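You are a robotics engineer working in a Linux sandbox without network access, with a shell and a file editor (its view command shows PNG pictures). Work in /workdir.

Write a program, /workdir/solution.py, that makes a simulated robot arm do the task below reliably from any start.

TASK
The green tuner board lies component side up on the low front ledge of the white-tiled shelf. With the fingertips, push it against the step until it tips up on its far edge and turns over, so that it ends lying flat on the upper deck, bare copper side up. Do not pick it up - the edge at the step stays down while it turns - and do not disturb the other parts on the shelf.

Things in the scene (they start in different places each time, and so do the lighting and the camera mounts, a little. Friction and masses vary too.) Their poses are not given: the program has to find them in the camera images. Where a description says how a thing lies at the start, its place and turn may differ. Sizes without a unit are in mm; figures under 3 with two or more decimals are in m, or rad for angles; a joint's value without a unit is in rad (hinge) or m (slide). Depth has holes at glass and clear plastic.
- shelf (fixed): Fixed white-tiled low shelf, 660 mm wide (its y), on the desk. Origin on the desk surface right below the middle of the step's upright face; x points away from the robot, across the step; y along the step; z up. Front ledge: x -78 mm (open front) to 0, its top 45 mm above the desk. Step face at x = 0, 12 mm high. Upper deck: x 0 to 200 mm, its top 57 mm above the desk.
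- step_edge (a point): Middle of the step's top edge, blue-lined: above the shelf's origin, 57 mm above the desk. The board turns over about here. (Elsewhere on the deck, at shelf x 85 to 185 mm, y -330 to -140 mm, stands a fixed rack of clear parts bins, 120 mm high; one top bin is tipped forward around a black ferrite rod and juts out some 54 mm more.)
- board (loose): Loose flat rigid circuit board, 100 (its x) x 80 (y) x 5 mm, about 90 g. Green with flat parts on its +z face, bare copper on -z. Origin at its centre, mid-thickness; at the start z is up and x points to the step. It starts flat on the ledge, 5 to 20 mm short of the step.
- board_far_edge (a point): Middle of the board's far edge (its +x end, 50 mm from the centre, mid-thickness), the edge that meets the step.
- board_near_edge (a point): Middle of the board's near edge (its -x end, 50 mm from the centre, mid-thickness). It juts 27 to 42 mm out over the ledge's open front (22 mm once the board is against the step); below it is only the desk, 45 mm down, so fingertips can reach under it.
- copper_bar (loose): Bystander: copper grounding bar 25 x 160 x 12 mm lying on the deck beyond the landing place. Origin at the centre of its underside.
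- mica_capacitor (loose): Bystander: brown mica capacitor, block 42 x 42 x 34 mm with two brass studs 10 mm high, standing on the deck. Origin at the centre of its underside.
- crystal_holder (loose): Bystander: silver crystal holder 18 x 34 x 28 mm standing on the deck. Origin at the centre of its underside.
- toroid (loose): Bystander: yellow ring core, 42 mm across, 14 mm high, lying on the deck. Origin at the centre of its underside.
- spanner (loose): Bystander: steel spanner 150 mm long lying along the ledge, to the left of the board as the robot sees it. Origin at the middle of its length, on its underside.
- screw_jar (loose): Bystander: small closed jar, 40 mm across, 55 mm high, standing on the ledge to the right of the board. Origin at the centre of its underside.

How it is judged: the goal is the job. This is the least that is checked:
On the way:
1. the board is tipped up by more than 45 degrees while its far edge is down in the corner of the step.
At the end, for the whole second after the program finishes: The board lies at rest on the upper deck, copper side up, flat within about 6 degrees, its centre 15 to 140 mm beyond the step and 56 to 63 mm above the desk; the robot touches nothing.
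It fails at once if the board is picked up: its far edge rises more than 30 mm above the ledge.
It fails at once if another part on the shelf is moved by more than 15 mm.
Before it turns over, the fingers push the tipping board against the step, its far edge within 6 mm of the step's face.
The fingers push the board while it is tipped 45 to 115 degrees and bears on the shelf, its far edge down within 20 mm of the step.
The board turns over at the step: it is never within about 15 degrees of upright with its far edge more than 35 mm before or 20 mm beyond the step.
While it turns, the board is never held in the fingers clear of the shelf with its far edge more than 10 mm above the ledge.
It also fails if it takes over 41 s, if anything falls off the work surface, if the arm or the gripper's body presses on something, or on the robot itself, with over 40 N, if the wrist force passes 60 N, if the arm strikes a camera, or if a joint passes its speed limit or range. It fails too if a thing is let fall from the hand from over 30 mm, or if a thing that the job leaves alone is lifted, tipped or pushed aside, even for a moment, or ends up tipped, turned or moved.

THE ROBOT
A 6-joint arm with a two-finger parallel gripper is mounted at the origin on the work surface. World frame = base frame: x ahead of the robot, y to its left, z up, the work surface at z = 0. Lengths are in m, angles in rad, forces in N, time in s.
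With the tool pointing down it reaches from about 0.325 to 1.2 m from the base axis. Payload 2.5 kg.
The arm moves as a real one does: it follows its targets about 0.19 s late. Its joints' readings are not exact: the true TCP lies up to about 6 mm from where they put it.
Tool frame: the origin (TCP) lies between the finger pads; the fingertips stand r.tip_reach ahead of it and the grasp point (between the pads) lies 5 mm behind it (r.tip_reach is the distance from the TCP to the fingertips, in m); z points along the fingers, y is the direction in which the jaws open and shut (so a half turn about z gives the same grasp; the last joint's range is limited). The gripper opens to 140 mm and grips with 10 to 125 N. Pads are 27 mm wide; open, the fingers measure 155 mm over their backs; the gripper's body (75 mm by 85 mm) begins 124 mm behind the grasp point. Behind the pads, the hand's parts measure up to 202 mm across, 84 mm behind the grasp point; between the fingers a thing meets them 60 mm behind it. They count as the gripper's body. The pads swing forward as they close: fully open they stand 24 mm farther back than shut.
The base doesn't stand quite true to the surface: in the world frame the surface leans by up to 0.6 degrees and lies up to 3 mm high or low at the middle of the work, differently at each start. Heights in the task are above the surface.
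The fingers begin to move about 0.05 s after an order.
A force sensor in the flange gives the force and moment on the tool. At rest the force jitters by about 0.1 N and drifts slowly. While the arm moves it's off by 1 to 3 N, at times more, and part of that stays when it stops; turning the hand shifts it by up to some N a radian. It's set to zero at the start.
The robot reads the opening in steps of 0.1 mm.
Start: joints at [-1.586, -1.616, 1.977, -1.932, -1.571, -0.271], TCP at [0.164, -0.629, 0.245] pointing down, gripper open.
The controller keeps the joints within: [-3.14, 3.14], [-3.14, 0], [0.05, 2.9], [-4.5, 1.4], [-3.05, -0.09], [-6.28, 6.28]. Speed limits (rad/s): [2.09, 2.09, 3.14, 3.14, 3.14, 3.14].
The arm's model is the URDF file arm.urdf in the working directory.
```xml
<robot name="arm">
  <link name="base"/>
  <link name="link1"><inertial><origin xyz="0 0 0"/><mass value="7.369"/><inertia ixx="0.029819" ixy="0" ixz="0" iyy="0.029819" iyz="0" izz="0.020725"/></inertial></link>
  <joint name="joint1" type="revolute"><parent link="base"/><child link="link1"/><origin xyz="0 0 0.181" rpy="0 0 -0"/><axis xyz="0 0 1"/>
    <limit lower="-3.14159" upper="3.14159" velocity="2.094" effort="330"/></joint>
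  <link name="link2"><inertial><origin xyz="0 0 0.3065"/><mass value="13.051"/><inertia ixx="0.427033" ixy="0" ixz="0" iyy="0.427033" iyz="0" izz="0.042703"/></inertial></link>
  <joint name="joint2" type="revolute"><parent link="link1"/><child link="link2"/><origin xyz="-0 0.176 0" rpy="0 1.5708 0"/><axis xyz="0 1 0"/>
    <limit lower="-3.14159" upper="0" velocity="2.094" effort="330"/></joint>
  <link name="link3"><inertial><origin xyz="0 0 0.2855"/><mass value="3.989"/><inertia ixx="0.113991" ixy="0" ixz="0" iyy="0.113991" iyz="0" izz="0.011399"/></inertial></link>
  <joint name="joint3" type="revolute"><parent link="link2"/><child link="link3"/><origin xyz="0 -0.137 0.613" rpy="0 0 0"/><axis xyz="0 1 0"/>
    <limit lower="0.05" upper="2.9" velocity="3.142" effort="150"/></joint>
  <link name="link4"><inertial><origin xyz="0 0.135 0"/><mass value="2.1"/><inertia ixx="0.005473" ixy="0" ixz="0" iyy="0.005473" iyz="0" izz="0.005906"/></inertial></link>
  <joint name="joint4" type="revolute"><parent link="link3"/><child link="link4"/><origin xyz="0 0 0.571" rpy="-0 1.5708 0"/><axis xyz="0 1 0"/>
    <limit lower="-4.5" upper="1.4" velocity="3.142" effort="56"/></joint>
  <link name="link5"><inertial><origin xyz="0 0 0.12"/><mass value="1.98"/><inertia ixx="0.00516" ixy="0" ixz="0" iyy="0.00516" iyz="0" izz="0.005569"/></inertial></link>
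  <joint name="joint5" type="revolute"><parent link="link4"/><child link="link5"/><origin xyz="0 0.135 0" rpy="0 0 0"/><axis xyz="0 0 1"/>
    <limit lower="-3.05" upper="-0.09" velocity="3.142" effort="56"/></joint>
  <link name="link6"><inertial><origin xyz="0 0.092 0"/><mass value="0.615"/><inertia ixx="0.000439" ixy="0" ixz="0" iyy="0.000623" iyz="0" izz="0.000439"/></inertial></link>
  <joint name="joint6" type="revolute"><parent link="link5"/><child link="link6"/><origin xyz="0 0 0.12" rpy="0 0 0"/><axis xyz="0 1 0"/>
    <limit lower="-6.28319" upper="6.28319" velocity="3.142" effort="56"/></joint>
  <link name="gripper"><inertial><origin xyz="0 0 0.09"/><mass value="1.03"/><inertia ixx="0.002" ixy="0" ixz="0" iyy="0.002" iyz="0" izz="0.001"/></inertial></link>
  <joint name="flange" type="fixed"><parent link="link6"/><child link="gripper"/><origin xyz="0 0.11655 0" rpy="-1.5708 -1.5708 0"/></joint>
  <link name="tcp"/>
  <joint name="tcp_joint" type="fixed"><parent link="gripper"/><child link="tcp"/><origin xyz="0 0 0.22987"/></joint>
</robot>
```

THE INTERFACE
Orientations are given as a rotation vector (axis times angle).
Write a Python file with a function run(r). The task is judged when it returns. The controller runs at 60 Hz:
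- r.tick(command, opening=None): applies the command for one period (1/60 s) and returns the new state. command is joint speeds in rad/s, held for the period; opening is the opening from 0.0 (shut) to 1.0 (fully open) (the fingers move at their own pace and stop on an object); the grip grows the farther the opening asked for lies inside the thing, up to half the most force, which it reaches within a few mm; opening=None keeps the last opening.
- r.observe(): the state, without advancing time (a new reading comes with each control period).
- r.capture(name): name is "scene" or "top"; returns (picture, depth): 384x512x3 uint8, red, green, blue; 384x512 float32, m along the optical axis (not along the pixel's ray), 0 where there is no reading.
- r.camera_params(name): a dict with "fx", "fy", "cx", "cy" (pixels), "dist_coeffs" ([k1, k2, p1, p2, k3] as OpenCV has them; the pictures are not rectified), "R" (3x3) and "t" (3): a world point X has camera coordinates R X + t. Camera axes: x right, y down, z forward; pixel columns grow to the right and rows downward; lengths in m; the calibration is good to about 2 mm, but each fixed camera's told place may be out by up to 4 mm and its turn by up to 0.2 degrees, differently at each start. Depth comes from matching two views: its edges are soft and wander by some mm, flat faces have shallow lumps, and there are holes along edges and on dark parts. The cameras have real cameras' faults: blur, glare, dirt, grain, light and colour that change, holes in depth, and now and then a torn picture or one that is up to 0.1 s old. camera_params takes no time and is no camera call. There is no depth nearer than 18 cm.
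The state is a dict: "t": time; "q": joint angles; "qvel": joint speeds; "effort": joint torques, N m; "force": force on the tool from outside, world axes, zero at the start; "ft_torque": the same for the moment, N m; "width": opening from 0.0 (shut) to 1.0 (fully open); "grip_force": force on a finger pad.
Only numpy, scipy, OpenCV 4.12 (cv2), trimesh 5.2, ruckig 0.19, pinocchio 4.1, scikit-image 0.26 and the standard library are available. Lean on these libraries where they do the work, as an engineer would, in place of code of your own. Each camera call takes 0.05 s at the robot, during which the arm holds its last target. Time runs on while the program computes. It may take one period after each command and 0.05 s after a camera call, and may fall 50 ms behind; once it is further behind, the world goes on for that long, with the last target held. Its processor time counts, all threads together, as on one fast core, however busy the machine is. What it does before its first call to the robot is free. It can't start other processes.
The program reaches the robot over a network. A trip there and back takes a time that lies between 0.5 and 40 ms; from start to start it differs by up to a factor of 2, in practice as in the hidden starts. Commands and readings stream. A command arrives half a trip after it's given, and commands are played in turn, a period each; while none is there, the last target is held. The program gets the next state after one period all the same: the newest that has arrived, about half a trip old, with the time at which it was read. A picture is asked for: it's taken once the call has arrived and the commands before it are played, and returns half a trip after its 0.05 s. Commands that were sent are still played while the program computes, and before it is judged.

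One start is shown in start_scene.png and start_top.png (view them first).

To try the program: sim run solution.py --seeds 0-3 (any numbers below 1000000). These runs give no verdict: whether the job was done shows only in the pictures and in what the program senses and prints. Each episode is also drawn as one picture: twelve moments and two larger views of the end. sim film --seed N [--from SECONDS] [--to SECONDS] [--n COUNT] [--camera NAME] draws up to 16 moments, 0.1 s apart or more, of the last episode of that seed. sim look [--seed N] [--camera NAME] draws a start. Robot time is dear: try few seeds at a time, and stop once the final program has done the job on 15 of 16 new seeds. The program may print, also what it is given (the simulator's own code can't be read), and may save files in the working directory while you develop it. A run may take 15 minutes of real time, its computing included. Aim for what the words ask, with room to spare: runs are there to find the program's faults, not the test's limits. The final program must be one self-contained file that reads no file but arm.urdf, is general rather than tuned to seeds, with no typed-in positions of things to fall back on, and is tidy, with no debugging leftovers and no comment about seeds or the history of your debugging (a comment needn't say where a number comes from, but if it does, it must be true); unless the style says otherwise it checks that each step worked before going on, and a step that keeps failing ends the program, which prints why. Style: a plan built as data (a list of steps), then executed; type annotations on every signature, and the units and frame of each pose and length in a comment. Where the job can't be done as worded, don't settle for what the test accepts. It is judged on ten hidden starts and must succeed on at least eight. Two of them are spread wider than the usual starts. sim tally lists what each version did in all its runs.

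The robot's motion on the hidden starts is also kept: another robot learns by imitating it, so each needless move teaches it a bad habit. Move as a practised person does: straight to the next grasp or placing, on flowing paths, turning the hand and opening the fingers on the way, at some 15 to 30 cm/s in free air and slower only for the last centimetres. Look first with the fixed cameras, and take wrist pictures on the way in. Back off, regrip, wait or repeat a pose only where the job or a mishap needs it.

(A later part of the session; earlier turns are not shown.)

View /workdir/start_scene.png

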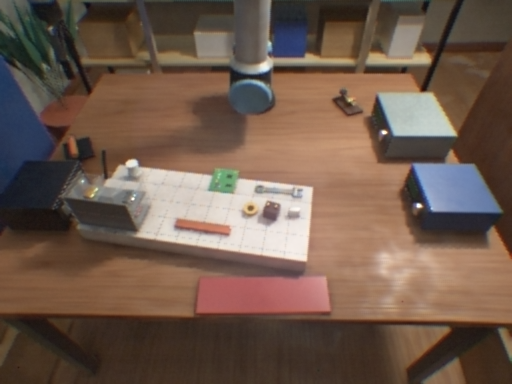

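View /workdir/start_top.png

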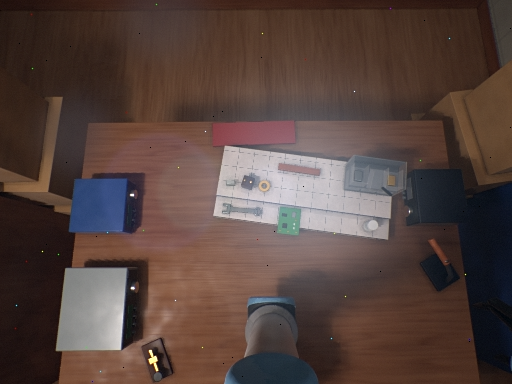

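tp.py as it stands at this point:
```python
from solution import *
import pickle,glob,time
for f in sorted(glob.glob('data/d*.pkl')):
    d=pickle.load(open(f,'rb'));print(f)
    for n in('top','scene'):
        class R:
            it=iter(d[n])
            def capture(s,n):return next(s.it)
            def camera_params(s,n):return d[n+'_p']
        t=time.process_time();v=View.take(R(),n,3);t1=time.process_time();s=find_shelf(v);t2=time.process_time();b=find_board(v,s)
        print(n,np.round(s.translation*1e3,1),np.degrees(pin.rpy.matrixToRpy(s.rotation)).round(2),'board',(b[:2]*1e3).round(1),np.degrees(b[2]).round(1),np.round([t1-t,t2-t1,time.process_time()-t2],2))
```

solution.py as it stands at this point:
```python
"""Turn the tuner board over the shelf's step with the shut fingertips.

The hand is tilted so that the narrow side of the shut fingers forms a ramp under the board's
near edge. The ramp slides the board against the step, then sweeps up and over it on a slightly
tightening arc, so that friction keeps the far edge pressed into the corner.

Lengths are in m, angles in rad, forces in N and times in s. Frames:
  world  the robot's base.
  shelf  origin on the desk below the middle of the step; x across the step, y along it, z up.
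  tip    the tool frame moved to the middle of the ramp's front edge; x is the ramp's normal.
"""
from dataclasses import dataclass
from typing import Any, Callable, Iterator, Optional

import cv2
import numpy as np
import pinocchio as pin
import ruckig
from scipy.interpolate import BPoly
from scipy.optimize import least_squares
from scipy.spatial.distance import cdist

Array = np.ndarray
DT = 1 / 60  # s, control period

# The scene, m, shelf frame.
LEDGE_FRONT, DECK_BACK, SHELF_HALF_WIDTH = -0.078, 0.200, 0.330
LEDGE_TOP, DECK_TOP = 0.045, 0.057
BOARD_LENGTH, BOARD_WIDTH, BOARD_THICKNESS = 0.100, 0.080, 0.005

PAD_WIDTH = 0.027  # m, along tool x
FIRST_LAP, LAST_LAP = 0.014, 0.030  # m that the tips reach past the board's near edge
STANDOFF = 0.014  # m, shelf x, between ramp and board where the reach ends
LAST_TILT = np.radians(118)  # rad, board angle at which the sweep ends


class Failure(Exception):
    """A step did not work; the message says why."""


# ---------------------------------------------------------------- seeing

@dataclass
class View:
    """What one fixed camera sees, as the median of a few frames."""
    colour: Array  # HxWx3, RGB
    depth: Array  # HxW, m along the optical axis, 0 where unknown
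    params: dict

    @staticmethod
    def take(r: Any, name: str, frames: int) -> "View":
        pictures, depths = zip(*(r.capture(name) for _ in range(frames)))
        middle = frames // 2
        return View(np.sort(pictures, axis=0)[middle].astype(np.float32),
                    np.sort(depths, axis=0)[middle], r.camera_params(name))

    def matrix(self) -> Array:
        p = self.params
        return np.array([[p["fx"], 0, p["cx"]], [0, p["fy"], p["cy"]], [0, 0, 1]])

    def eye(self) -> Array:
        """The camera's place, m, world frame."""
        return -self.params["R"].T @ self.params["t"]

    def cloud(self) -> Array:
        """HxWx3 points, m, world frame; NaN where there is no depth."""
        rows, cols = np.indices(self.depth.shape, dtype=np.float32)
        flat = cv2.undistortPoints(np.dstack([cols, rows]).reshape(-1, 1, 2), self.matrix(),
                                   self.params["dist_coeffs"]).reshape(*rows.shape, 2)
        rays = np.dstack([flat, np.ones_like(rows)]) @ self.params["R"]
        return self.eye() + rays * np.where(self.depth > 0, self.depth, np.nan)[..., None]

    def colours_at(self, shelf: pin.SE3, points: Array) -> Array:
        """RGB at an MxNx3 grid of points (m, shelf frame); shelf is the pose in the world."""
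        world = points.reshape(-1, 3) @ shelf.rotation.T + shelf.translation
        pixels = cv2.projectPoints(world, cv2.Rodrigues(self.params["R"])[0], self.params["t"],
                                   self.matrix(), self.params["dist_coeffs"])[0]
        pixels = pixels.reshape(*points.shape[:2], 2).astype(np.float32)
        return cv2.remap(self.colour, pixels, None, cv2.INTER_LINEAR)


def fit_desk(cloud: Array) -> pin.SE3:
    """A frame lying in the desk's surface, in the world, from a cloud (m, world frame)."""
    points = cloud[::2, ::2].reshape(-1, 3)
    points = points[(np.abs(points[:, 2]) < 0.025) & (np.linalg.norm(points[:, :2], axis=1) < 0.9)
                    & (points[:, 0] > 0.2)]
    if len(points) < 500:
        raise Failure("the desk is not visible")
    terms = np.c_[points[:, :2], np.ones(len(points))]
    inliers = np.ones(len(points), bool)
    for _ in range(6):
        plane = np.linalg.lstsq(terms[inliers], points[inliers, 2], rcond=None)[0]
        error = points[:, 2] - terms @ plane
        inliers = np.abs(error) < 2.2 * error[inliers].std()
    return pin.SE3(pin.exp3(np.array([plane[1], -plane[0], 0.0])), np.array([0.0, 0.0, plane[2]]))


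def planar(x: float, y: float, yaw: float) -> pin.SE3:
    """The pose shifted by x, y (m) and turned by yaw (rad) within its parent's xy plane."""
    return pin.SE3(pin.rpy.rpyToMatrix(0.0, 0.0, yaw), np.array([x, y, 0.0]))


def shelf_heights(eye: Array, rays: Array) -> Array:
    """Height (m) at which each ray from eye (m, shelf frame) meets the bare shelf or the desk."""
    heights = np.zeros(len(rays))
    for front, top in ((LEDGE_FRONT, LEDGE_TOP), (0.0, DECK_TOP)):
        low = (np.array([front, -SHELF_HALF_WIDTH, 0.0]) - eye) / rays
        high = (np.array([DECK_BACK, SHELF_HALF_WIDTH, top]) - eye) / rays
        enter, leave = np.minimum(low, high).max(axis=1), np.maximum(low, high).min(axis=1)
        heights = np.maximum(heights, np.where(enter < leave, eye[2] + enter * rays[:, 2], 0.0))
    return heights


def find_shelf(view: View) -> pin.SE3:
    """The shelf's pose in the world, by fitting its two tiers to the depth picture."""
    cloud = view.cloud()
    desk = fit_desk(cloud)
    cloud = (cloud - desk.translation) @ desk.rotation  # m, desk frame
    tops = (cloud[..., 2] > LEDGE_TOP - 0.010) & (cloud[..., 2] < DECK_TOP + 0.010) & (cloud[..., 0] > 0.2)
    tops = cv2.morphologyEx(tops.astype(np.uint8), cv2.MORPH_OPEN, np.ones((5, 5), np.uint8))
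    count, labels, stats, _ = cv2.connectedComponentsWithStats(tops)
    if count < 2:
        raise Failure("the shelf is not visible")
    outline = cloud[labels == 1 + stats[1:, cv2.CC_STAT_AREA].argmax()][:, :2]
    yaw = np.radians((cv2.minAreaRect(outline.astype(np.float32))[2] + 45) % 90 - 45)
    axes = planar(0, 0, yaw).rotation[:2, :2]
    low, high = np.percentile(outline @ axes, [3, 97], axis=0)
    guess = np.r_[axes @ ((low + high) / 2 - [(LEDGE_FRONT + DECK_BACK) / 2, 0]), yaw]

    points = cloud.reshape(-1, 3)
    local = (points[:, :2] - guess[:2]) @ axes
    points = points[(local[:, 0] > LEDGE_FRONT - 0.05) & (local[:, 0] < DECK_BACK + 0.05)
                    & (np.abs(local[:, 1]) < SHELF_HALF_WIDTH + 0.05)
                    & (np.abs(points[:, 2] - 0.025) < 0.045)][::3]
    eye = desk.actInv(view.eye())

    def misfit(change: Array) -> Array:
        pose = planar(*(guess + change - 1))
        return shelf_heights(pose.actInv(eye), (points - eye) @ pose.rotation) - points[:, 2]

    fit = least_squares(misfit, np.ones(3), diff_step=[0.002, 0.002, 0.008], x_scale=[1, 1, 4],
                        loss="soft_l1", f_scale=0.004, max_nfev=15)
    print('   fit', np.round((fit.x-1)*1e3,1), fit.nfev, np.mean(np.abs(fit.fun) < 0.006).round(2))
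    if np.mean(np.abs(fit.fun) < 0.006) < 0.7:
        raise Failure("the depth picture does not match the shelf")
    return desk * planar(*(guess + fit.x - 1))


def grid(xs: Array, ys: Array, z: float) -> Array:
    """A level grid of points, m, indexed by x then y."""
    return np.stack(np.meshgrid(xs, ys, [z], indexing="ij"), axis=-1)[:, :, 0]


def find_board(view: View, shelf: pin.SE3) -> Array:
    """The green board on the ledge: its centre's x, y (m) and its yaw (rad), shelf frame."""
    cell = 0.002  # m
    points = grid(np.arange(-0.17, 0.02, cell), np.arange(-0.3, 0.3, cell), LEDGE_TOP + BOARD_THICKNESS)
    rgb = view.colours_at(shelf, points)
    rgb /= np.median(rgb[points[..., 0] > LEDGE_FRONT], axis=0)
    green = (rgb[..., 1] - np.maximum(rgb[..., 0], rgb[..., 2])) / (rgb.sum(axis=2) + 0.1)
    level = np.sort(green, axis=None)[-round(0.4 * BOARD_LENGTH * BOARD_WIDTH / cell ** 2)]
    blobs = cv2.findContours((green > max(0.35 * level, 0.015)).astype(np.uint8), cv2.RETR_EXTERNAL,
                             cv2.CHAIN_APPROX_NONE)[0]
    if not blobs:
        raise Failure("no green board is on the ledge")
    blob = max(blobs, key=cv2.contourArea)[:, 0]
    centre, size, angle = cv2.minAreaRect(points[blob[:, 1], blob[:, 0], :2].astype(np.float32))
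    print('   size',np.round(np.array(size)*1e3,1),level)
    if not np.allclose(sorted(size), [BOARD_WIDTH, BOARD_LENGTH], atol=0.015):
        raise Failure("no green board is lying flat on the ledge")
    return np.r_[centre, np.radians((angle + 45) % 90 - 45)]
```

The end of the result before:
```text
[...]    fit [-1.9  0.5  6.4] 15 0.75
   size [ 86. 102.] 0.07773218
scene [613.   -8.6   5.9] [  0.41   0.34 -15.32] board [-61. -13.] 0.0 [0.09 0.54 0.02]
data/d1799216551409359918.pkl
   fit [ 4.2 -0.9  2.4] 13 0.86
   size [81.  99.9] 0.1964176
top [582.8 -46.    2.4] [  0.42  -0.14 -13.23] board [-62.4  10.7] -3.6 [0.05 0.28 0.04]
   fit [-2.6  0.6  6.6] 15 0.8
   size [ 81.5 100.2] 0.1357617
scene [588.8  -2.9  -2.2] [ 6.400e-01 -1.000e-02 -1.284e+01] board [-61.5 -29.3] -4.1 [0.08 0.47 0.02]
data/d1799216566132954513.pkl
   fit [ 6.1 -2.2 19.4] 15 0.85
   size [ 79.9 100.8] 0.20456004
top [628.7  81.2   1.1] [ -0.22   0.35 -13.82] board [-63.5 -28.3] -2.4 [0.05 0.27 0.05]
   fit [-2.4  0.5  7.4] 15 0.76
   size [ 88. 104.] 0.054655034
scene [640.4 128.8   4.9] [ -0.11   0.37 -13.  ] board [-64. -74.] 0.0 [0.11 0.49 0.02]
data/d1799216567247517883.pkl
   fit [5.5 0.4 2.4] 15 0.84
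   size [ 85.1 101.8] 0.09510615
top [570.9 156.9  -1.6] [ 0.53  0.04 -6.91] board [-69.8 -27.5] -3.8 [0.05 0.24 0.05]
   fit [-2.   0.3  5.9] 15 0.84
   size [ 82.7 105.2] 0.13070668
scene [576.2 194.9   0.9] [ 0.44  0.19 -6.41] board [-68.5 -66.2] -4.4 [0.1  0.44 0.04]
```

```bash
cd /workdir; python3 - <<'E'
s=open('solution.py').read()
a=s.index('def shelf_heights');b=s.index('def grid')
s=s[:a]+'''def shelf_heights(eye: Array, rays: Array) -> Array:
    """Height (m) at which 3xN rays from eye (m, shelf frame) meet the bare shelf or the desk."""
    heights = np.zeros(rays.shape[1])
    for front, top in ((LEDGE_FRONT, LEDGE_TOP), (0.0, DECK_TOP)):
        low = ([front, -SHELF_HALF_WIDTH, 0.0] - eye)[:, None] / rays
        high = ([DECK_BACK, SHELF_HALF_WIDTH, top] - eye)[:, None] / rays
        enter, leave = np.minimum(low, high).max(axis=0), np.maximum(low, high).min(axis=0)
        heights = np.maximum(heights, np.where(enter < leave, eye[2] + enter * rays[2], 0.0))
    return heights


def find_shelf(view: View) -> pin.SE3:
    """The shelf's pose in the world, by fitting its two tiers to the depth picture."""
    cloud = view.cloud()
    desk = fit_desk(cloud)
    cloud = (cloud - desk.translation) @ desk.rotation  # m, desk frame
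    tops = (cloud[..., 2] > LEDGE_TOP - 0.010) & (cloud[..., 2] < DECK_TOP + 0.010)
    tops = cv2.morphologyEx(tops.astype(np.uint8), cv2.MORPH_OPEN, np.ones((5, 5), np.uint8))
    count, labels, stats, _ = cv2.connectedComponentsWithStats(tops)
    if count < 2:
        raise Failure("the shelf is not visible")
    outline = cloud[labels == 1 + stats[1:, cv2.CC_STAT_AREA].argmax()][:, :2]
    yaw = np.radians((cv2.minAreaRect(outline.astype(np.float32))[2] + 45) % 90 - 45)
    axes = planar(0, 0, yaw).rotation[:2, :2]
    along = outline @ axes
    origin = [np.percentile(along[:, 0], 4) - LEDGE_FRONT, np.percentile(along[:, 1], [0.5, 99.5]).mean()]
    guess = np.r_[axes @ origin, yaw]

    points = cloud.reshape(-1, 3)
    local = points[:, :2] @ axes - origin
    points = points[(local[:, 0] > LEDGE_FRONT - 0.04) & (local[:, 0] < DECK_BACK + 0.04)
                    & (np.abs(local[:, 1]) < SHELF_HALF_WIDTH + 0.04)
                    & (np.abs(points[:, 2] - 0.025) < 0.045)][::3]
    eye = desk.actInv(view.eye())

    def misfit(place: Array) -> Array:
        pose = planar(*place)
        return np.abs(shelf_heights(pose.actInv(eye), pose.rotation.T @ (points - eye).T) - points[:, 2])

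    fit = minimize(lambda place: np.minimum(misfit(place), 0.03).mean(), guess, method="Nelder-Mead",
                   options={"initial_simplex": guess + np.vstack([np.zeros(3), np.diag([0.01, 0.01, 0.03])]),
                            "xatol": 5e-4, "maxfev": 120})
    print('   fit', np.round((fit.x-guess)*1e3,1), fit.nfev, np.mean(misfit(fit.x) < 0.006).round(2))
    if np.mean(misfit(fit.x) < 0.006) < 0.65:
        raise Failure("the depth picture does not match the shelf")
    return desk * planar(*fit.x)


'''+s[b:]
s=s.replace('import least_squares','import minimize')
open('solution.py','w').write(s)
E
python3 tp.py
```

```text
data/d1799216549360068237.pkl
   fit [-4.  -1.8  3.2] 48 0.85
   size [ 82.8 102.1] 0.16463965
top [610.7   6.4  -3.9] [-0.   -0.6   2.55] board [-68.7 -17.9] -1.8 [0.08 0.26 0.05]
   fit [-8.3 -8.3  2.8] 64 0.89
   size [ 84. 104.] 0.14590457
scene [609.6   8.3  -3.8] [ 0.08 -0.65  2.75] board [-66. -18.] 0.0 [0.17 0.24 0.05]
data/d1799216550840953668.pkl
   fit [ -3.4  -1.7 -12.3] 47 0.83
   size [ 82. 100.] 0.11829512
top [651.1  39.7  -1.9] [ 0.31  0.48 14.3 ] board [-66. -19.] 0.0 [0.17 0.17 0.07]
   fit [-7.7 -8.7  1.2] 56 0.82
   size [ 80. 102.] 0.10273208
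scene [654.4  33.2  -3.6] [ 0.2   0.42 14.43] board [-63. -20.] 0.0 [0.17 0.26 0.06]
data/d1799216551041844935.pkl
   fit [-4.8  0.3 -0.1] 60 0.85
   size [101.3  80.6] 0.122118175
top [605.1 -58.7   0.9] [  0.38   0.08 -15.59] board [-60.8  38.8] 1.5 [0.14 0.2  0.05]
   fit [-13.5  -8.6   0.4] 69 0.85
   size [ 84. 102.] 0.07796711
scene [596.9 -59.4   5.5] [  0.41   0.34 -15.66] board [-59.  40.] 0.0 [0.18 0.27 0.07]
data/d1799216551409359918.pkl
   fit [-5.1 -0.7  3.7] 49 0.85
   size [ 81.1 100.1] 0.19644132
top [581.6 -51.4   2.3] [  0.42  -0.14 -13.16] board [-62.5  16.7] -3.6 [0.1  0.16 0.05]
   fit [-14.4 -10.   -0.5] 71 0.88
   size [ 80.9 101.3] 0.13530871
scene [576.6 -48.9  -2.8] [ 6.400e-01 -1.000e-02 -1.324e+01] board [-60.2  18.1] -4.6 [0.11 0.29 0.06]
data/d1799216566132954513.pkl
   fit [-4.5 -0.3 22.6] 77 0.84
   size [ 79.9 101. ] 0.2047069
top [627.6  78.5   1.1] [ -0.22   0.35 -13.64] board [-63.3 -24.9] -2.7 [0.15 0.28 0.06]
   fit [-13.4  -8.    0.8] 61 0.86
   size [ 87.6 103.6] 0.05421413
scene [627.5  80.3   5. ] [ -0.11   0.37 -13.38] board [-61.3 -24.6] -4.1 [0.14 0.25 0.07]
data/d1799216567247517883.pkl
   fit [-4.5 -0.4 -0.4] 49 0.84
   size [ 85.  101.9] 0.095210455
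top [570.3 154.2  -1.6] [ 0.53  0.04 -7.06] board [-69.4 -26. ] -5.7 [0.14 0.21 0.06]
   fit [-11.   -7.2  -0.5] 61 0.9
   size [ 82.7 105. ] 0.13215552
scene [5.699e+02 1.526e+02 5.000e-01] [ 0.43  0.19 -6.77] board [-66.8 -24.1] -4.8 [0.17 0.25 0.09]
```

```bash
cd /workdir; sed -i '/^    print(.   /d' solution.py; cat >> solution.py <<'E'


# ---------------------------------------------------------------- moving

# Capsules around the arm's parts: joint number, the two ends (m, that joint's frame), radius (m).
INNER_ARM = ((1, (0, 0, -0.13), (0, 0, 0.03), 0.078), (2, (0, -0.13, 0), (0, 0.03, 0), 0.078),
             (2, (0, 0, 0), (0, 0, 0.6), 0.06))
OUTER_ARM = ((3, (0, 0, 0.3), (0, 0, 0.57), 0.043), (4, (0, -0.03, 0), (0, 0.13, 0), 0.05),
             (5, (0, 0, -0.03), (0, 0, 0.13), 0.046), (5, (0, -0.01, 0.12), (0, 0.11, 0.12), 0.046))


class Arm:
    """The robot, commanded by poses of the tip frame in the world."""

    def __init__(self, r: Any) -> None:
        self.r = r
        self.model = pin.buildModelFromUrdf("arm.urdf")
        tcp = self.model.frames[self.model.getFrameId("tcp")]
        offset = pin.SE3(np.eye(3), np.array([PAD_WIDTH / 2, 0.0, r.tip_reach]))  # m, tool frame
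        self.tip = self.model.addFrame(pin.Frame("tip", tcp.parentJoint, tcp.placement * offset,
                                                 pin.FrameType.OP_FRAME))
        self.data = self.model.createData()
        self.state = r.observe()
        self.target = np.array(self.state["q"])  # rad, the joint angles last commanded

    def pose(self, q: Array) -> pin.SE3:
        """The tip's pose in the world at joint angles q."""
        pin.framesForwardKinematics(self.model, self.data, q)
        return self.data.oMf[self.tip].copy()

    def solve(self, pose: pin.SE3, q: Array) -> Optional[Array]:
        """Joint angles near q that put the tip at pose (world frame), or None."""
        for _ in range(20):
            error = pin.log6(self.pose(q).actInv(pose)).vector
            if np.linalg.norm(error) < 1e-5:
                inside = (q > self.model.lowerPositionLimit + 0.02) & (q < self.model.upperPositionLimit - 0.02)
                return q if inside.all() else None
            jacobian = pin.computeFrameJacobian(self.model, self.data, q, self.tip)
            q = q + np.linalg.solve(jacobian.T @ jacobian + 1e-6 * np.eye(6), jacobian.T @ error)
        return None

    def self_clearance(self, q: Array) -> float:
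        """The gap (m) between the wrist and the shoulder or upper arm."""
        pin.forwardKinematics(self.model, self.data, q)
        share = np.linspace(0, 1, 12)[:, None]
        spheres = []
        for part in (INNER_ARM, OUTER_ARM):
            ends = [[self.data.oMi[joint].act(np.array(end, float)) for end in (a, b)] for joint, a, b, _ in part]
            spheres.append((np.vstack([a + share * (b - a) for a, b in ends]),
                            np.repeat([capsule[3] for capsule in part], len(share))))
        (inner, inner_radii), (outer, outer_radii) = spheres
        return float((cdist(inner, outer) - inner_radii[:, None] - outer_radii).min())

    def go(self, pose: pin.SE3) -> None:
        """Command the tip to pose (world frame) for one period, with the fingers shutting."""
        q = self.solve(pose, self.target)
        if q is None or np.any(np.abs(q - self.target) / DT > 0.8 * self.model.velocityLimit):
            raise Failure("the arm cannot follow the path")
        self.state = self.r.tick((q - self.target) / DT, opening=0.0)
        self.target = q


def timing(length: float, top_speed: float, acceleration: float, start_speed: float = 0.0,
           end_speed: float = 0.0) -> Array:
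    """Distance covered (m) after each period of a jerk-limited move over length (m)."""
    request = ruckig.InputParameter(1)
    request.current_velocity, request.target_velocity = [start_speed], [end_speed]
    request.current_position, request.target_position = [0.0], [length]
    request.max_velocity, request.max_acceleration, request.max_jerk = [top_speed], [acceleration], [5 * acceleration]
    move = ruckig.Trajectory(1)
    ruckig.Ruckig(1).calculate(request, move)
    ticks = int(np.ceil(move.duration / DT))
    return np.array([move.at_time(t)[0][0] for t in np.linspace(0, move.duration, ticks + 1)[1:]])


def paced(points: Array, *limits: float) -> tuple[Array, Array]:
    """A polyline (m) resampled once per period as timing() says, and the share of it covered."""
    along = np.r_[0, np.cumsum(np.linalg.norm(np.diff(points, axis=0), axis=1))]
    covered = timing(along[-1], *limits)
    return np.column_stack([np.interp(covered, along, axis) for axis in points.T]), covered / along[-1]


@dataclass
class Ramp:
    """How the hand is held. The ramp rises towards the robot at slope (rad); the fingers lie in
    it, leaning sideways by lean (rad; positive points them to the left) to give the wrist room."""
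    slope: float
    lean: float

    def rotation(self) -> Array:
        """The tip frame's orientation in the shelf frame."""
        return pin.rpy.rotate("y", np.pi / 2 + self.slope) @ pin.rpy.rotate("z", np.pi) @ pin.rpy.rotate("x", self.lean)

    def tip_for(self, tilt: float, lap: float) -> Array:
        """Where the tip is (m, shelf frame, y = 0) when the board is in the corner, tipped by
        tilt (rad), and the tip reaches lap (m) past its near edge."""
        edge = np.array([-BOARD_LENGTH * np.cos(tilt) - BOARD_THICKNESS * np.sin(tilt), 0.0,
                         LEDGE_TOP + BOARD_LENGTH * np.sin(tilt)])
        slope = max(self.slope, tilt)
        return edge + lap * np.array([np.cos(slope), 0.0, -np.sin(slope)])
E
cat > exp.py <<'E'
import sys,pickle,time
sys.path.insert(0,'/workdir')
from solution import *
class Log:
    def __init__(s,r): s.r=r;s.L=[];s.tip_reach=r.tip_reach;s.tag='';s.caps=[]
    def tick(s,c,opening=None):
        st=s.r.tick(c,opening=opening);s.L.append((s.tag,np.array(c),st));return st
    def observe(s):return s.r.observe()
    def capture(s,n):
        c=s.r.capture(n);s.caps.append((n,s.r.observe()['t'],c,s.r.camera_params(n)));return c
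    def camera_params(s,n):return s.r.camera_params(n)
def run(r):
    r=Log(r);arm=Arm(r);q0=arm.target.copy()
    V=[View.take(r,n,3) for n in('top','scene')];S=[find_shelf(v) for v in V]
    shelf=pin.SE3.Interpolate(*S,.5);b=np.mean([find_board(v,s) for v,s in zip(V,S)],0)
    yaw=pin.rpy.matrixToRpy(shelf.rotation)[2]
    print(shelf.translation,yaw,b,r.observe()['t'])
    ramp=Ramp(np.radians(50),np.radians(35));R=ramp.rotation();print(R.round(2))
    y=b[1]+.006
    home=ramp.tip_for(0,FIRST_LAP)+[0,y,0];gap=-b[0]-.05
    pre=home-[gap+STANDOFF,0,0]
    st=shelf.actInv(arm.pose(arm.target))
    c=np.array([st.translation,pre+[-.04,0,.07]+.2*(st.translation-pre),pre+[-.03,0,0],pre])
    pts,sh=paced(BPoly(c[:,None],[0,1])(np.linspace(0,1,200)),.28,.5,0,.04)
    w=pin.log3(st.rotation.T@R)
    go=lambda p,R=R:arm.go(shelf*pin.SE3(R,p))
    try:
        r.tag='reach'
        for p,s in zip(pts,sh): go(p,st.rotation@pin.exp3(w*s*s*(3-2*s)))
        print('clear',arm.self_clearance(arm.target),arm.target)
        r.tag='push';F=[]
        while p[0]<home[0]+.012:
            p=p+[DT*(.04 if p[0]<home[0]-.012 else .012),0,0];go(p);F.append(shelf.rotation.T@arm.state['force'])
            if len(F)>20 and p[0]>home[0]-.01 and np.linalg.norm(F[-1]-np.mean(F[-20:-10],0))>4:break
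        print('stop',p-home)
        r.tag='hold'
        for i in range(30):go(p)
        View.take(r,'scene',1);View.take(r,'top',1)
        off=p-home;off[0]-=.003
        th=np.linspace(0,LAST_TILT,100)
        A=np.array([ramp.tip_for(t,np.interp(t,[.15,1.5],[FIRST_LAP,LAST_LAP]))+[0,y,0]+off for t in th]);A[0]=p
        r.tag='sweep'
        for p in paced(A,.1,.25)[0]:
            go(p)
            if np.linalg.norm(arm.state['force']-r.L[len(pts)][2]['force'])>35:print('jam');break
        r.tag='end'
        for i in range(40):go(p)
        View.take(r,'scene',3);View.take(r,'top',1)
    finally:
        pickle.dump(dict(L=r.L,caps=r.caps,shelf=shelf.homogeneous,home=home,q0=q0),open(f'/workdir/data/e{time.time_ns()}.pkl','wb'))
E
cat > plot.py <<'E'
from solution import *
import pickle,glob,sys
class R:
    tip_reach=.014
    def observe(s):return {'q':np.zeros(6)}
arm=Arm(R())
f=sorted(glob.glob('data/e*.pkl'))[int(sys.argv[1])];d=pickle.load(open(f,'rb'));S=pin.SE3(d['shelf']);q=d['q0'].copy()
for i,(tag,c,st) in enumerate(d['L']):
    q=q+c*DT
    if i%(12 if tag in('reach','end') else int(sys.argv[2]))==0:
        print(tag,f"{st['t']:.2f}",((S.actInv(arm.pose(q)).translation-d['home'])*1e3).round(1),((S.actInv(arm.pose(st['q'])).translation-d['home'])*1e3).round(1),(S.rotation.T@st['force']).round(1),round(st['width'],3),round(st['grip_force'],1))
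E
python3 -c "
from solution import *
print(Ramp(np.radians(50),np.radians(35)).rotation().round(2))"
```

```text
[[ 0.77  0.37  0.53]
 [ 0.   -0.82  0.57]
 [ 0.64 -0.44 -0.63]]
```

```bash
cd /workdir; sim run exp.py --seeds 0 --film; python3 plot.py -1 4; ls pics
```

```text
seed 0: stopped at 3.48 s: the program stopped with an error, or used up its computing time (3.48 s, 0.11 s of it while the program computed)
  peaks (forces smoothed over 0.04 s; joint_speed as a share of its limit): {'wrist_N': 0.78, 'joint_speed': 0.35}
  printed:
    Traceback (most recent call last):
      File "/workdir/exp.py", line 29, in run
        for p,s in zip(pts,sh): go(p,st.rotation@pin.exp3(w*s*s*(3-2*s)))
                                ~~^^^^^^^^^^^^^^^^^^^^^^^^^^^^^^^^^^^^^^^
      File "/workdir/exp.py", line 26, in <lambda>
        go=lambda p,R=R:arm.go(shelf*pin.SE3(R,p))
                        ~~~~~~^^^^^^^^^^^^^^^^^^^^
      File "/workdir/solution.py", line 229, in go
        raise Failure("the arm cannot follow the path")
    solution.Failure: the arm cannot follow the path
    [ 0.601124   -0.05896897  0.00322417] -0.2730432072600233 [-0.06044691  0.03937633  0.01249738] 0.4583
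    [[ 0.77  0.37  0.53]
     [ 0.   -0.82  0.57]
     [ 0.64 -0.44 -0.63]]
seed 0 drawn, picture: /workdir/pics/film_7_0.png
1 run
reach 0.47 [-169.8 -722.   197.3] [-169.8 -722.   197.3] [ 0.1 -0.1 -0.3] 1.0 0.0
reach 0.68 [-169.3 -717.9  196.6] [-169.8 -721.7  197.2] [-0.3 -0.2 -0. ] 0.736 0.0
reach 0.88 [-166.5 -696.7  193.4] [-168.9 -715.1  196.2] [-0.2 -0.9 -0.2] 0.38 0.0
reach 1.07 [-161.  -656.1  186.9] [-165.8 -692.5  192.8] [-0.7 -0.2  0.3] 0.022 0.0
reach 1.27 [-153.7 -602.7  177.8] [-160.2 -651.6  186.4] [-0.9 -0.9  0.3] 0.0 0.0
reach 1.48 [-146.1 -548.1  167.9] [-153.2 -599.8  177.7] [-0.9  0.   0.4] 0.0 0.0
reach 1.68 [-138.4 -493.7  157.4] [-145.8 -545.5  167.8] [-1.6 -1.1  0. ] 0.0 0.0
reach 1.88 [-130.4 -439.5  146.2] [-138.3 -491.1  157.1] [-1.7 -0.5  0.1] 0.0 0.0
reach 2.08 [-122.2 -385.5  134.1] [-130.4 -436.7  145.7] [-3.1 -1.1 -0.5] 0.0 0.0
reach 2.27 [-113.8 -331.7  121.1] [-122.3 -382.6  133.3] [-3.4 -0.2  0.4] 0.0 0.0
reach 2.48 [-104.9 -278.3  107.1] [-113.7 -328.8  120.1] [-5.8 -1.8 -1. ] 0.0 0.0
reach 2.67 [ -95.6 -225.3   92. ] [-104.6 -275.5  106. ] [-5.1 -2.1 -1.7] 0.0 0.0
reach 2.88 [ -85.6 -172.8   75.4] [ -94.8 -222.8   90.7] [-5.2 -4.1 -1.7] 0.0 0.0
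reach 3.08 [ -74.6 -121.    57.2] [ -84.3 -170.7   74.1] [-6.4 -2.7 -1.1] 0.0 0.0
reach 3.27 [-62.  -70.6  36.9] [ -72.8 -119.7   55.7] [-5.9 -4.6 -1.7] 0.0 0.0
reach 3.48 [-47.9 -28.7  17. ] [-59.6 -71.1  35. ] [-6.4 -4.4 -3.6] 0.0 0.0
film_7_0.png
```

```bash
cd /workdir; cat >> solution.py <<'E'


def reach_path(start: pin.SE3, end: pin.SE3) -> list[pin.SE3]:
    """Tip poses, one per period, curving down from start to arrive at end moving along +x
    (all in the shelf frame); the hand turns on the way."""
    first, last = start.translation, end.translation
    controls = np.array([first, last + 0.2 * (first - last) + [-0.03, 0, 0.07], last - [0.03, 0, 0], last])
    points, shares = paced(BPoly(controls[:, None], [0, 1])(np.linspace(0, 1, 200)), 0.28, 0.5, 0.0, 0.04)
    turn = pin.log3(start.rotation.T @ end.rotation)
    return [pin.SE3(start.rotation @ pin.exp3(turn * s * s * (3 - 2 * s)), p) for p, s in zip(points, shares)]


def room_along(arm: Arm, shelf: pin.SE3, path: list[pin.SE3]) -> float:
    """The least self-clearance (m) along a path of tip poses (shelf frame); -1 if out of reach."""
    q, room = arm.target, np.inf
    for pose in path[::12] + path[-1:]:
        q = arm.solve(shelf * pose, q)
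        if q is None:
            return -1.0
        room = min(room, arm.self_clearance(q))
    return room
E
cat > feas.py <<'E'
from solution import *
class R:
    tip_reach=.014
    def observe(s):return {'q':np.array([-1.586,-1.616,1.977,-1.932,-1.571,-0.271])}
arm=Arm(R())
C=[(50,0),(50,20),(50,35),(50,45),(50,-20),(50,-35),(50,-45),(60,35),(60,-35),(60,-45),(70,20),(70,-20)]
print(C)
for x in(.53,.57,.61,.66):
 for y in(-.1,0,.13):
  for yaw in(-22,-12,0,12,22):
    S=planar(x,y,np.radians(yaw));s=''
    for c in C:
        rp=Ramp(*np.radians(c));e=pin.SE3(rp.rotation(),rp.tip_for(0,FIRST_LAP)-[.03,0,0])
        v=room_along(arm,S,reach_path(S.actInv(arm.pose(arm.target)),e));s+='    .' if v==-1 else f'{v*1e3:5.0f}'
    print(f'{x:.2f} {y:5.2f} {yaw:4d}',s)
E
python3 feas.py
```

```text
[(50, 0), (50, 20), (50, 35), (50, 45), (50, -20), (50, -35), (50, -45), (60, 35), (60, -35), (60, -45), (70, 20), (70, -20)]
0.53 -0.10  -22     .    .    .   28    .    .   29   24   47   69   34   67
0.53 -0.10  -12     .    .   49   80    .    .    .   75    .   11   71   29
0.53 -0.10    0     .   44   90  110    .    .    .   99    .    .   88    .
0.53 -0.10   12     .   87  118  138    .    .    .  124    .    .  107    .
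0.53 -0.10   22    52  109  141  161    .    .    .  145    .    .  123    .
0.53  0.00  -22     .    .    .    .    .   31   58    .   72   79    .   77
0.53  0.00  -12     .    .    .    8    .    .    .   13   23   45   28   50
0.53  0.00    0     .    .   54   82    .    .    .   76    .    .   71   13
0.53  0.00   12     .   49   92  111    .    .    .  101    .    .   88    .
0.53  0.00   22     .   84  115  135    .    .    .  121    .    .  104    .
0.53  0.13  -22     .    .    .    .   27   66   78    .   82   88    .   86
0.53  0.13  -12     .    .    .    .    .   25   49    .   63   76    .   77
0.53  0.13    0     .    .    .    4    .    .    .   13   14   28   30   48
0.53  0.13   12     .    .   48   80    .    .    .   74    .    .   71   17
0.53  0.13   22     .   31   85  106    .    .    .   95    .    .   85    .
0.57 -0.10  -22     .    .    .   42    .   28   58   34   73   80   56   80
0.57 -0.10  -12     .    .   60   85    .    .    .   79   22   42   78   60
0.57 -0.10    0     .   55   95  116    .    .    .  106    .    .   95   27
0.57 -0.10   12     .   92  124  146    .    .    .  131    .    .  114   14
0.57 -0.10   22    66  115  148  168    .    .    .  154    .    .  131   20
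0.57  0.00  -22     .    .    .    .    .   53   75    .   80   86   25   85
0.57  0.00  -12     .    .    .   39    .    .   30   31   48   70   49   74
0.57  0.00    0     .    .   70   89    .    .    .   82    .    .   79   40
0.57  0.00   12     .   64   99  119    .    .    .  108    .    .   96   13
0.57  0.00   22     .   90  122  144    .    .    .  129    .    .  112    .
0.57  0.13  -22     .    .    .    .   44   76   84    .   88   94   22   92
0.57  0.13  -12     .    .    .    .    .   43   67    .   76   82   29   83
0.57  0.13    0     .    .    .   38    .    .   11   32   35   49   56   69
0.57  0.13   12     .    .   70   89    .    .    .   82    .    .   80   38
0.57  0.13   22     .   52   94  115    .    .    .  105    .    .   95   22
0.61 -0.10  -22     .    .    .   57    9   57   78   52   82   90   75   90
0.61 -0.10  -12     .    .   71   90    .   10   35   85   54   73   86   79
0.61 -0.10    0     .   69  102  122    .    .    .  112    .   17  104   61
0.61 -0.10   12    23   98  131  153    .    .    .  139    .    .  123   48
0.61 -0.10   22    75  122  156  173    .    .    .  161    .    .  140   53
0.61  0.00  -22     .    .    .    .   30   74   82    .   87   94   55   93
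0.61  0.00  -12     .    .    .   58    .   26   55   51   73   79   73   82
0.61  0.00    0     .    .   76   96    .    .    .   89   20   33   88   69
0.61  0.00   12     .   74  107  127    .    .    .  116    .    .  106   44
0.61  0.00   22    23   98  131  153    .    .    .  139    .    .  122   37
0.61  0.13  -22     .    .    .    .   63   82   90    .   94  100   50   99
0.61  0.13  -12     .    .    .    .   25   63   77    .   82   88   58   89
0.61  0.13    0     .    .    .   62    .    9   32   58   56   71   76   79
0.61  0.13   12     .   14   78   99    .    .    .   92    8   16   90   63
0.61  0.13   22     .   73  104  125    .    .    .  114    .    .  106   48
0.66 -0.10  -22     .    .   21   71   50   80   89   73   95  102   87  103
0.66 -0.10  -12     .   20   78   99   12   50   73   94   80   86   99   92
0.66 -0.10    0     .   79  110  131    .    .   23  122   46   59  115   83
0.66 -0.10   12    53  108  141  163    .    .    .  150   11   18  134   79
0.66 -0.10   22    85  131  165  175    .    .    .  170    .    .  152   81
0.66  0.00  -22     .    .    .    .   63   84   92   24   98  104   79  104
0.66  0.00  -12     .    .   26   73   21   60   78   74   83   90   86   93
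0.66  0.00    0     .   34   85  107    .    9   31  100   57   68  101   83
0.66  0.00   12     .   85  117  138    .    .    .  127   13   19  118   77
0.66  0.00   22    54  109  143  162    .    .    .  151    .    .  134   75
0.66  0.13  -22    26    .    .    .   78   90   98    .  102  107   76  107
0.66  0.13  -12     .    .    .    .   51   78   85   25   90   96   79   98
0.66  0.13    0     .    .   38   78    .   37   59   78   76   80   89   88
0.66  0.13   12     .   47   90  111    .    .    6  105   39   46  104   79
0.66  0.13   22     9   85  116  138    .    .    .  127    .    6  118   75
```

```bash
cd /workdir; python3 - <<'E'
s=open('exp.py').read()
s=s.replace("    ramp=Ramp(np.radians(50),np.radians(35));R=ramp.rotation();print(R.round(2))\n    y=b[1]+.006\n","""    for c in((50,35),(50,-35),(50,45),(50,-45),(60,35),(60,-35)):
        ramp=Ramp(*np.radians(c));R=ramp.rotation()
        if room_along(arm,shelf,reach_path(shelf.actInv(arm.pose(arm.target)),pin.SE3(R,ramp.tip_for(0,FIRST_LAP)+[-.03,b[1],0])))>.03:break
    print(c)
    y=b[1]+.003*np.sign(ramp.lean)
""")
open('exp.py','w').write(s)
E
sim run exp.py --seeds 0 --film; python3 plot.py -1 4|grep -v reach; ls pics
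```

```text
seed 0: ran (10.49 s, 0.11 s of it while the program computed)
  peaks (forces smoothed over 0.04 s; joint_speed as a share of its limit): {'wrist_N': 17.87, 'joint_speed': 0.61}
  printed:
    [ 0.601124   -0.05896897  0.00322417] -0.2730432072600233 [-0.06044691  0.03937633  0.01249738] 0.4583
    (50, -35)
    clear 0.09792503345552271 [ 0.21723734 -1.32117638  2.63661045 -3.18411036 -2.41761278  0.5846575 ]
    stop [0.00241975 0.         0.        ]
seed 0 drawn, picture: /workdir/pics/film_8_0.png
1 run
push 3.88 [-23.8  -0.   -0. ] [-32.7  -6.2   4. ] [-3.2 -5.  -6.4] 0.0 0.0
push 3.94 [-21.1  -0.   -0. ] [-29.5  -3.4   2.2] [-4.4 -5.1 -7.3] 0.0 0.0
push 4.01 [-18.4  -0.   -0. ] [-26.5  -1.8   1.2] [-4.  -5.  -6.5] 0.0 0.0
push 4.08 [-15.8  -0.   -0. ] [-23.6  -1.    0.6] [-3.6 -5.7 -5.9] 0.0 0.0
push 4.14 [-13.1  -0.   -0. ] [-20.9  -0.5   0.3] [-3.6 -6.7 -6.7] 0.0 0.0
push 4.21 [-11.4  -0.   -0. ] [-18.2  -0.2   0.2] [-3.3 -5.7 -6.2] 0.0 0.0
push 4.28 [-10.6  -0.   -0. ] [-15.6  -0.1   0.1] [-3.1 -5.9 -6. ] 0.0 0.0
push 4.34 [-9.8 -0.  -0. ] [-13.6  -0.    0.1] [-3.9 -6.2 -7. ] 0.0 0.0
push 4.41 [-9. -0. -0.] [-12.1  -0.    0. ] [-4.2 -5.6 -6.6] 0.0 0.0
push 4.47 [-8.2 -0.  -0. ] [-10.9  -0.    0. ] [-3.9 -5.3 -6.8] -0.0 0.1
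push 4.54 [-7.4 -0.  -0. ] [-9.9 -0.  -0. ] [-4.1 -5.7 -6.3] -0.0 0.1
push 4.61 [-6.6 -0.  -0. ] [-9. -0. -0.] [-4.3 -5.7 -6.2] -0.0 0.1
push 4.67 [-5.8 -0.  -0. ] [-8.2 -0.  -0. ] [-4.3 -6.  -6.6] -0.0 0.1
push 4.74 [-5. -0. -0.] [-7.3 -0.  -0. ] [-4.2 -6.1 -6.1] -0.0 0.1
push 4.81 [-4.2 -0.  -0. ] [-6.5 -0.  -0. ] [-4.3 -6.3 -6.4] -0.0 0.1
push 4.88 [-3.4 -0.  -0. ] [-5.7 -0.  -0. ] [-4.1 -6.2 -6.5] -0.0 0.1
push 4.94 [-2.6 -0.  -0. ] [-4.9 -0.  -0. ] [-4.  -5.6 -6.2] 0.0 0.1
push 5.01 [-1.8 -0.  -0. ] [-4.1 -0.  -0. ] [-4.  -6.  -6.6] 0.0 0.1
push 5.08 [-1. -0. -0.] [-3.3 -0.  -0. ] [-4.  -6.2 -6.7] 0.0 0.1
push 5.14 [-0.2 -0.  -0. ] [-2.5 -0.  -0. ] [-4.6 -6.3 -7.1] 0.0 0.1
push 5.21 [ 0.6 -0.  -0. ] [-1.7 -0.  -0. ] [-4.2 -6.4 -6.4] 0.0 0.1
push 5.28 [ 1.4 -0.  -0. ] [-0.9 -0.  -0. ] [-4.2 -6.4 -6.2] 0.0 0.1
push 5.34 [ 2.2 -0.  -0. ] [-0.1 -0.  -0. ] [-7.3 -5.3 -5.9] 0.0 1.3
hold 5.41 [ 2.4 -0.  -0. ] [ 0.4 -0.1 -0.3] [-13.   -4.1  -5.6] 0.0 3.1
hold 5.47 [ 2.4 -0.  -0. ] [ 0.7 -0.2 -0.5] [-16.5  -3.7  -5. ] 0.0 4.5
hold 5.54 [ 2.4 -0.  -0. ] [ 1.  -0.3 -0.6] [-18.3  -3.3  -5.1] 0.0 5.2
hold 5.61 [ 2.4 -0.  -0. ] [ 1.1 -0.3 -0.7] [-19.1  -2.9  -5. ] 0.0 5.5
hold 5.67 [ 2.4 -0.  -0. ] [ 1.1 -0.3 -0.8] [-19.6  -2.9  -4.9] 0.0 5.7
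hold 5.74 [ 2.4 -0.  -0. ] [ 1.2 -0.3 -0.8] [-20.3  -2.6  -4.6] 0.0 5.9
hold 5.81 [ 2.4 -0.  -0. ] [ 1.2 -0.3 -0.8] [-20.9  -2.1  -4.6] 0.0 5.9
sweep 5.99 [ 2.4 -0.  -0. ] [ 1.2 -0.3 -0.8] [-21.3  -2.1  -4.6] 0.0 6.0
sweep 6.06 [ 2.3 -0.   0.1] [ 1.2 -0.3 -0.8] [-21.2  -2.4  -4.2] 0.0 6.0
sweep 6.12 [ 1.8 -0.   0.4] [ 1.2 -0.3 -0.8] [-20.9  -2.5  -4.5] 0.0 5.9
sweep 6.19 [ 0.7 -0.   1.2] [ 1.1 -0.3 -0.7] [-18.5  -3.2  -6.6] 0.0 5.6
sweep 6.26 [-0.7 -0.   2.9] [ 0.8 -0.3 -0.4] [-13.4  -4.4  -7.4] 0.0 3.9
sweep 6.33 [-0.7 -0.   6.4] [ 0.5 -0.2  0.5] [-6.6 -6.1 -6.9] 0.0 1.3
sweep 6.39 [-0.5 -0.  11.1] [ 0.1 -0.1  2.2] [-3.4 -6.2 -7.3] -0.0 0.2
sweep 6.46 [ 0.2 -0.  16.7] [-0.2 -0.   4.8] [-3.8 -6.  -7.8] -0.0 0.2
sweep 6.53 [ 1.7 -0.  22.8] [-0.3 -0.1  8.4] [-4.1 -6.8 -7.8] -0.0 0.2
sweep 6.59 [ 3.9 -0.  29. ] [ 0.2 -0.1 13. ] [-4.8 -6.1 -7.9] -0.0 0.4
sweep 6.66 [ 6.5 -0.  35.1] [ 1.1 -0.  18.2] [-7.2 -4.9 -6.6] 0.0 1.7
sweep 6.72 [ 9.6 -0.  40.9] [ 2.5 -0.1 23.7] [-7.6 -5.5 -6. ] 0.0 1.6
sweep 6.79 [13.1 -0.  46.5] [ 4.7 -0.1 29.6] [-6.7 -6.4 -6.6] 0.0 1.0
sweep 6.86 [17.1 -0.  51.9] [ 7.5 -0.  35.5] [-5.5 -5.9 -5.7] 0.0 0.7
sweep 6.92 [21.4 -0.  56.9] [10.6  0.  41.2] [-6.3 -5.6 -5.6] 0.0 0.5
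sweep 6.99 [26.1 -0.  61.5] [14.2  0.1 46.7] [-4.6 -5.9 -6.2] 0.0 0.4
sweep 7.06 [31.1 -0.  65.8] [18.2  0.1 52. ] [-5.2 -6.  -5.9] 0.0 0.3
sweep 7.12 [36.4 -0.  69.8] [22.6  0.1 56.9] [-5.3 -5.6 -5.3] 0.0 0.3
sweep 7.19 [42.2 -0.  73.1] [27.3  0.1 61.5] [-4.5 -5.3 -5.6] 0.0 0.2
sweep 7.26 [48.2 -0.  75.9] [32.3  0.1 65.7] [-4.8 -5.4 -6.8] 0.0 0.2
sweep 7.33 [54.4 -0.  78.1] [37.7  0.1 69.5] [-3.9 -5.5 -6.3] 0.0 0.2
sweep 7.39 [60.9 -0.  79.6] [43.4  0.1 72.7] [-4.8 -5.5 -4.9] -0.0 0.2
sweep 7.46 [67.4 -0.  80.6] [49.4  0.1 75.4] [-4.7 -5.1 -6. ] -0.0 0.2
sweep 7.53 [74.  -0.  80.9] [55.6  0.1 77.5] [-4.1 -5.2 -6.1] -0.0 0.1
sweep 7.59 [80.6 -0.  80.6] [61.9  0.1 79. ] [-4.1 -5.7 -6.5] -0.0 0.1
sweep 7.66 [87.3 -0.  80.7] [68.4  0.1 79.8] [-4.3 -6.  -6.2] -0.0 0.1
sweep 7.72 [93.9 -0.  80.2] [75.   0.1 80.3] [-4.8 -5.4 -6.9] -0.0 0.0
sweep 7.79 [100.2  -0.   79.2] [81.5  0.1 80.4] [-3.9 -5.1 -6.1] -0.0 0.0
sweep 7.86 [105.8  -0.   77.7] [88.1  0.1 80.2] [-3.  -5.6 -5.2] -0.0 0.0
sweep 7.92 [110.5  -0.   76.2] [94.4  0.1 79.6] [-4.1 -4.8 -5.5] -0.0 0.0
sweep 7.99 [114.1  -0.   74.8] [1.003e+02 1.000e-01 7.860e+01] [-4.4 -6.8 -6.3] -0.0 0.0
sweep 8.06 [116.5  -0.   73.7] [1.055e+02 1.000e-01 7.740e+01] [-3.3 -5.4 -6.7] -0.0 0.0
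sweep 8.12 [118.  -0.  73.] [1.098e+02 1.000e-01 7.610e+01] [-4.  -5.7 -5.9] -0.0 0.0
sweep 8.19 [118.7  -0.   72.6] [113.1   0.   74.9] [-3.6 -5.4 -5.9] -0.0 0.0
sweep 8.26 [118.9  -0.   72.5] [115.4   0.   74. ] [-3.  -6.1 -6.1] -0.0 0.0
end 8.39 [118.9  -0.   72.5] [117.8  -0.   73. ] [-3.9 -6.3 -5.8] -0.0 0.0
end 8.59 [118.9  -0.   72.5] [118.7  -0.   72.6] [-3.8 -5.9 -6.1] -0.0 0.0
end 8.79 [118.9  -0.   72.5] [118.8   0.   72.5] [-3.8 -5.9 -6.1] -0.0 0.0
film_7_0.png
film_8_0.png
```

View /workdir/pics/film_8_0.png

```bash
cd /workdir; sim film --seed 0 --from 5.9 --to 8.3 --n 16
```

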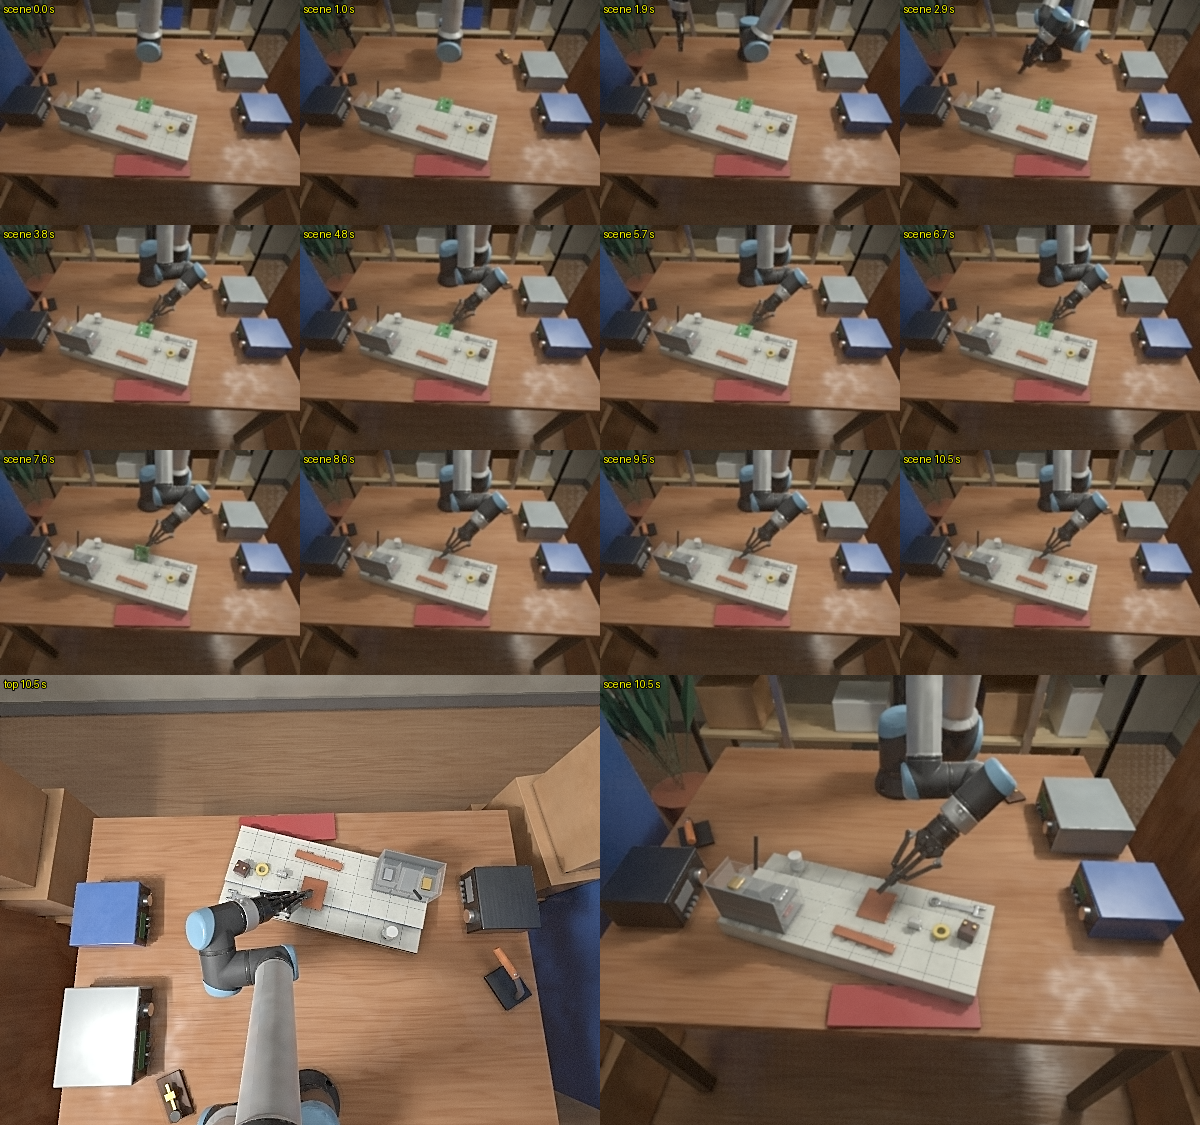

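```text
picture: /workdir/pics/part_0_0.png
```

View /workdir/pics/part_0_0.png

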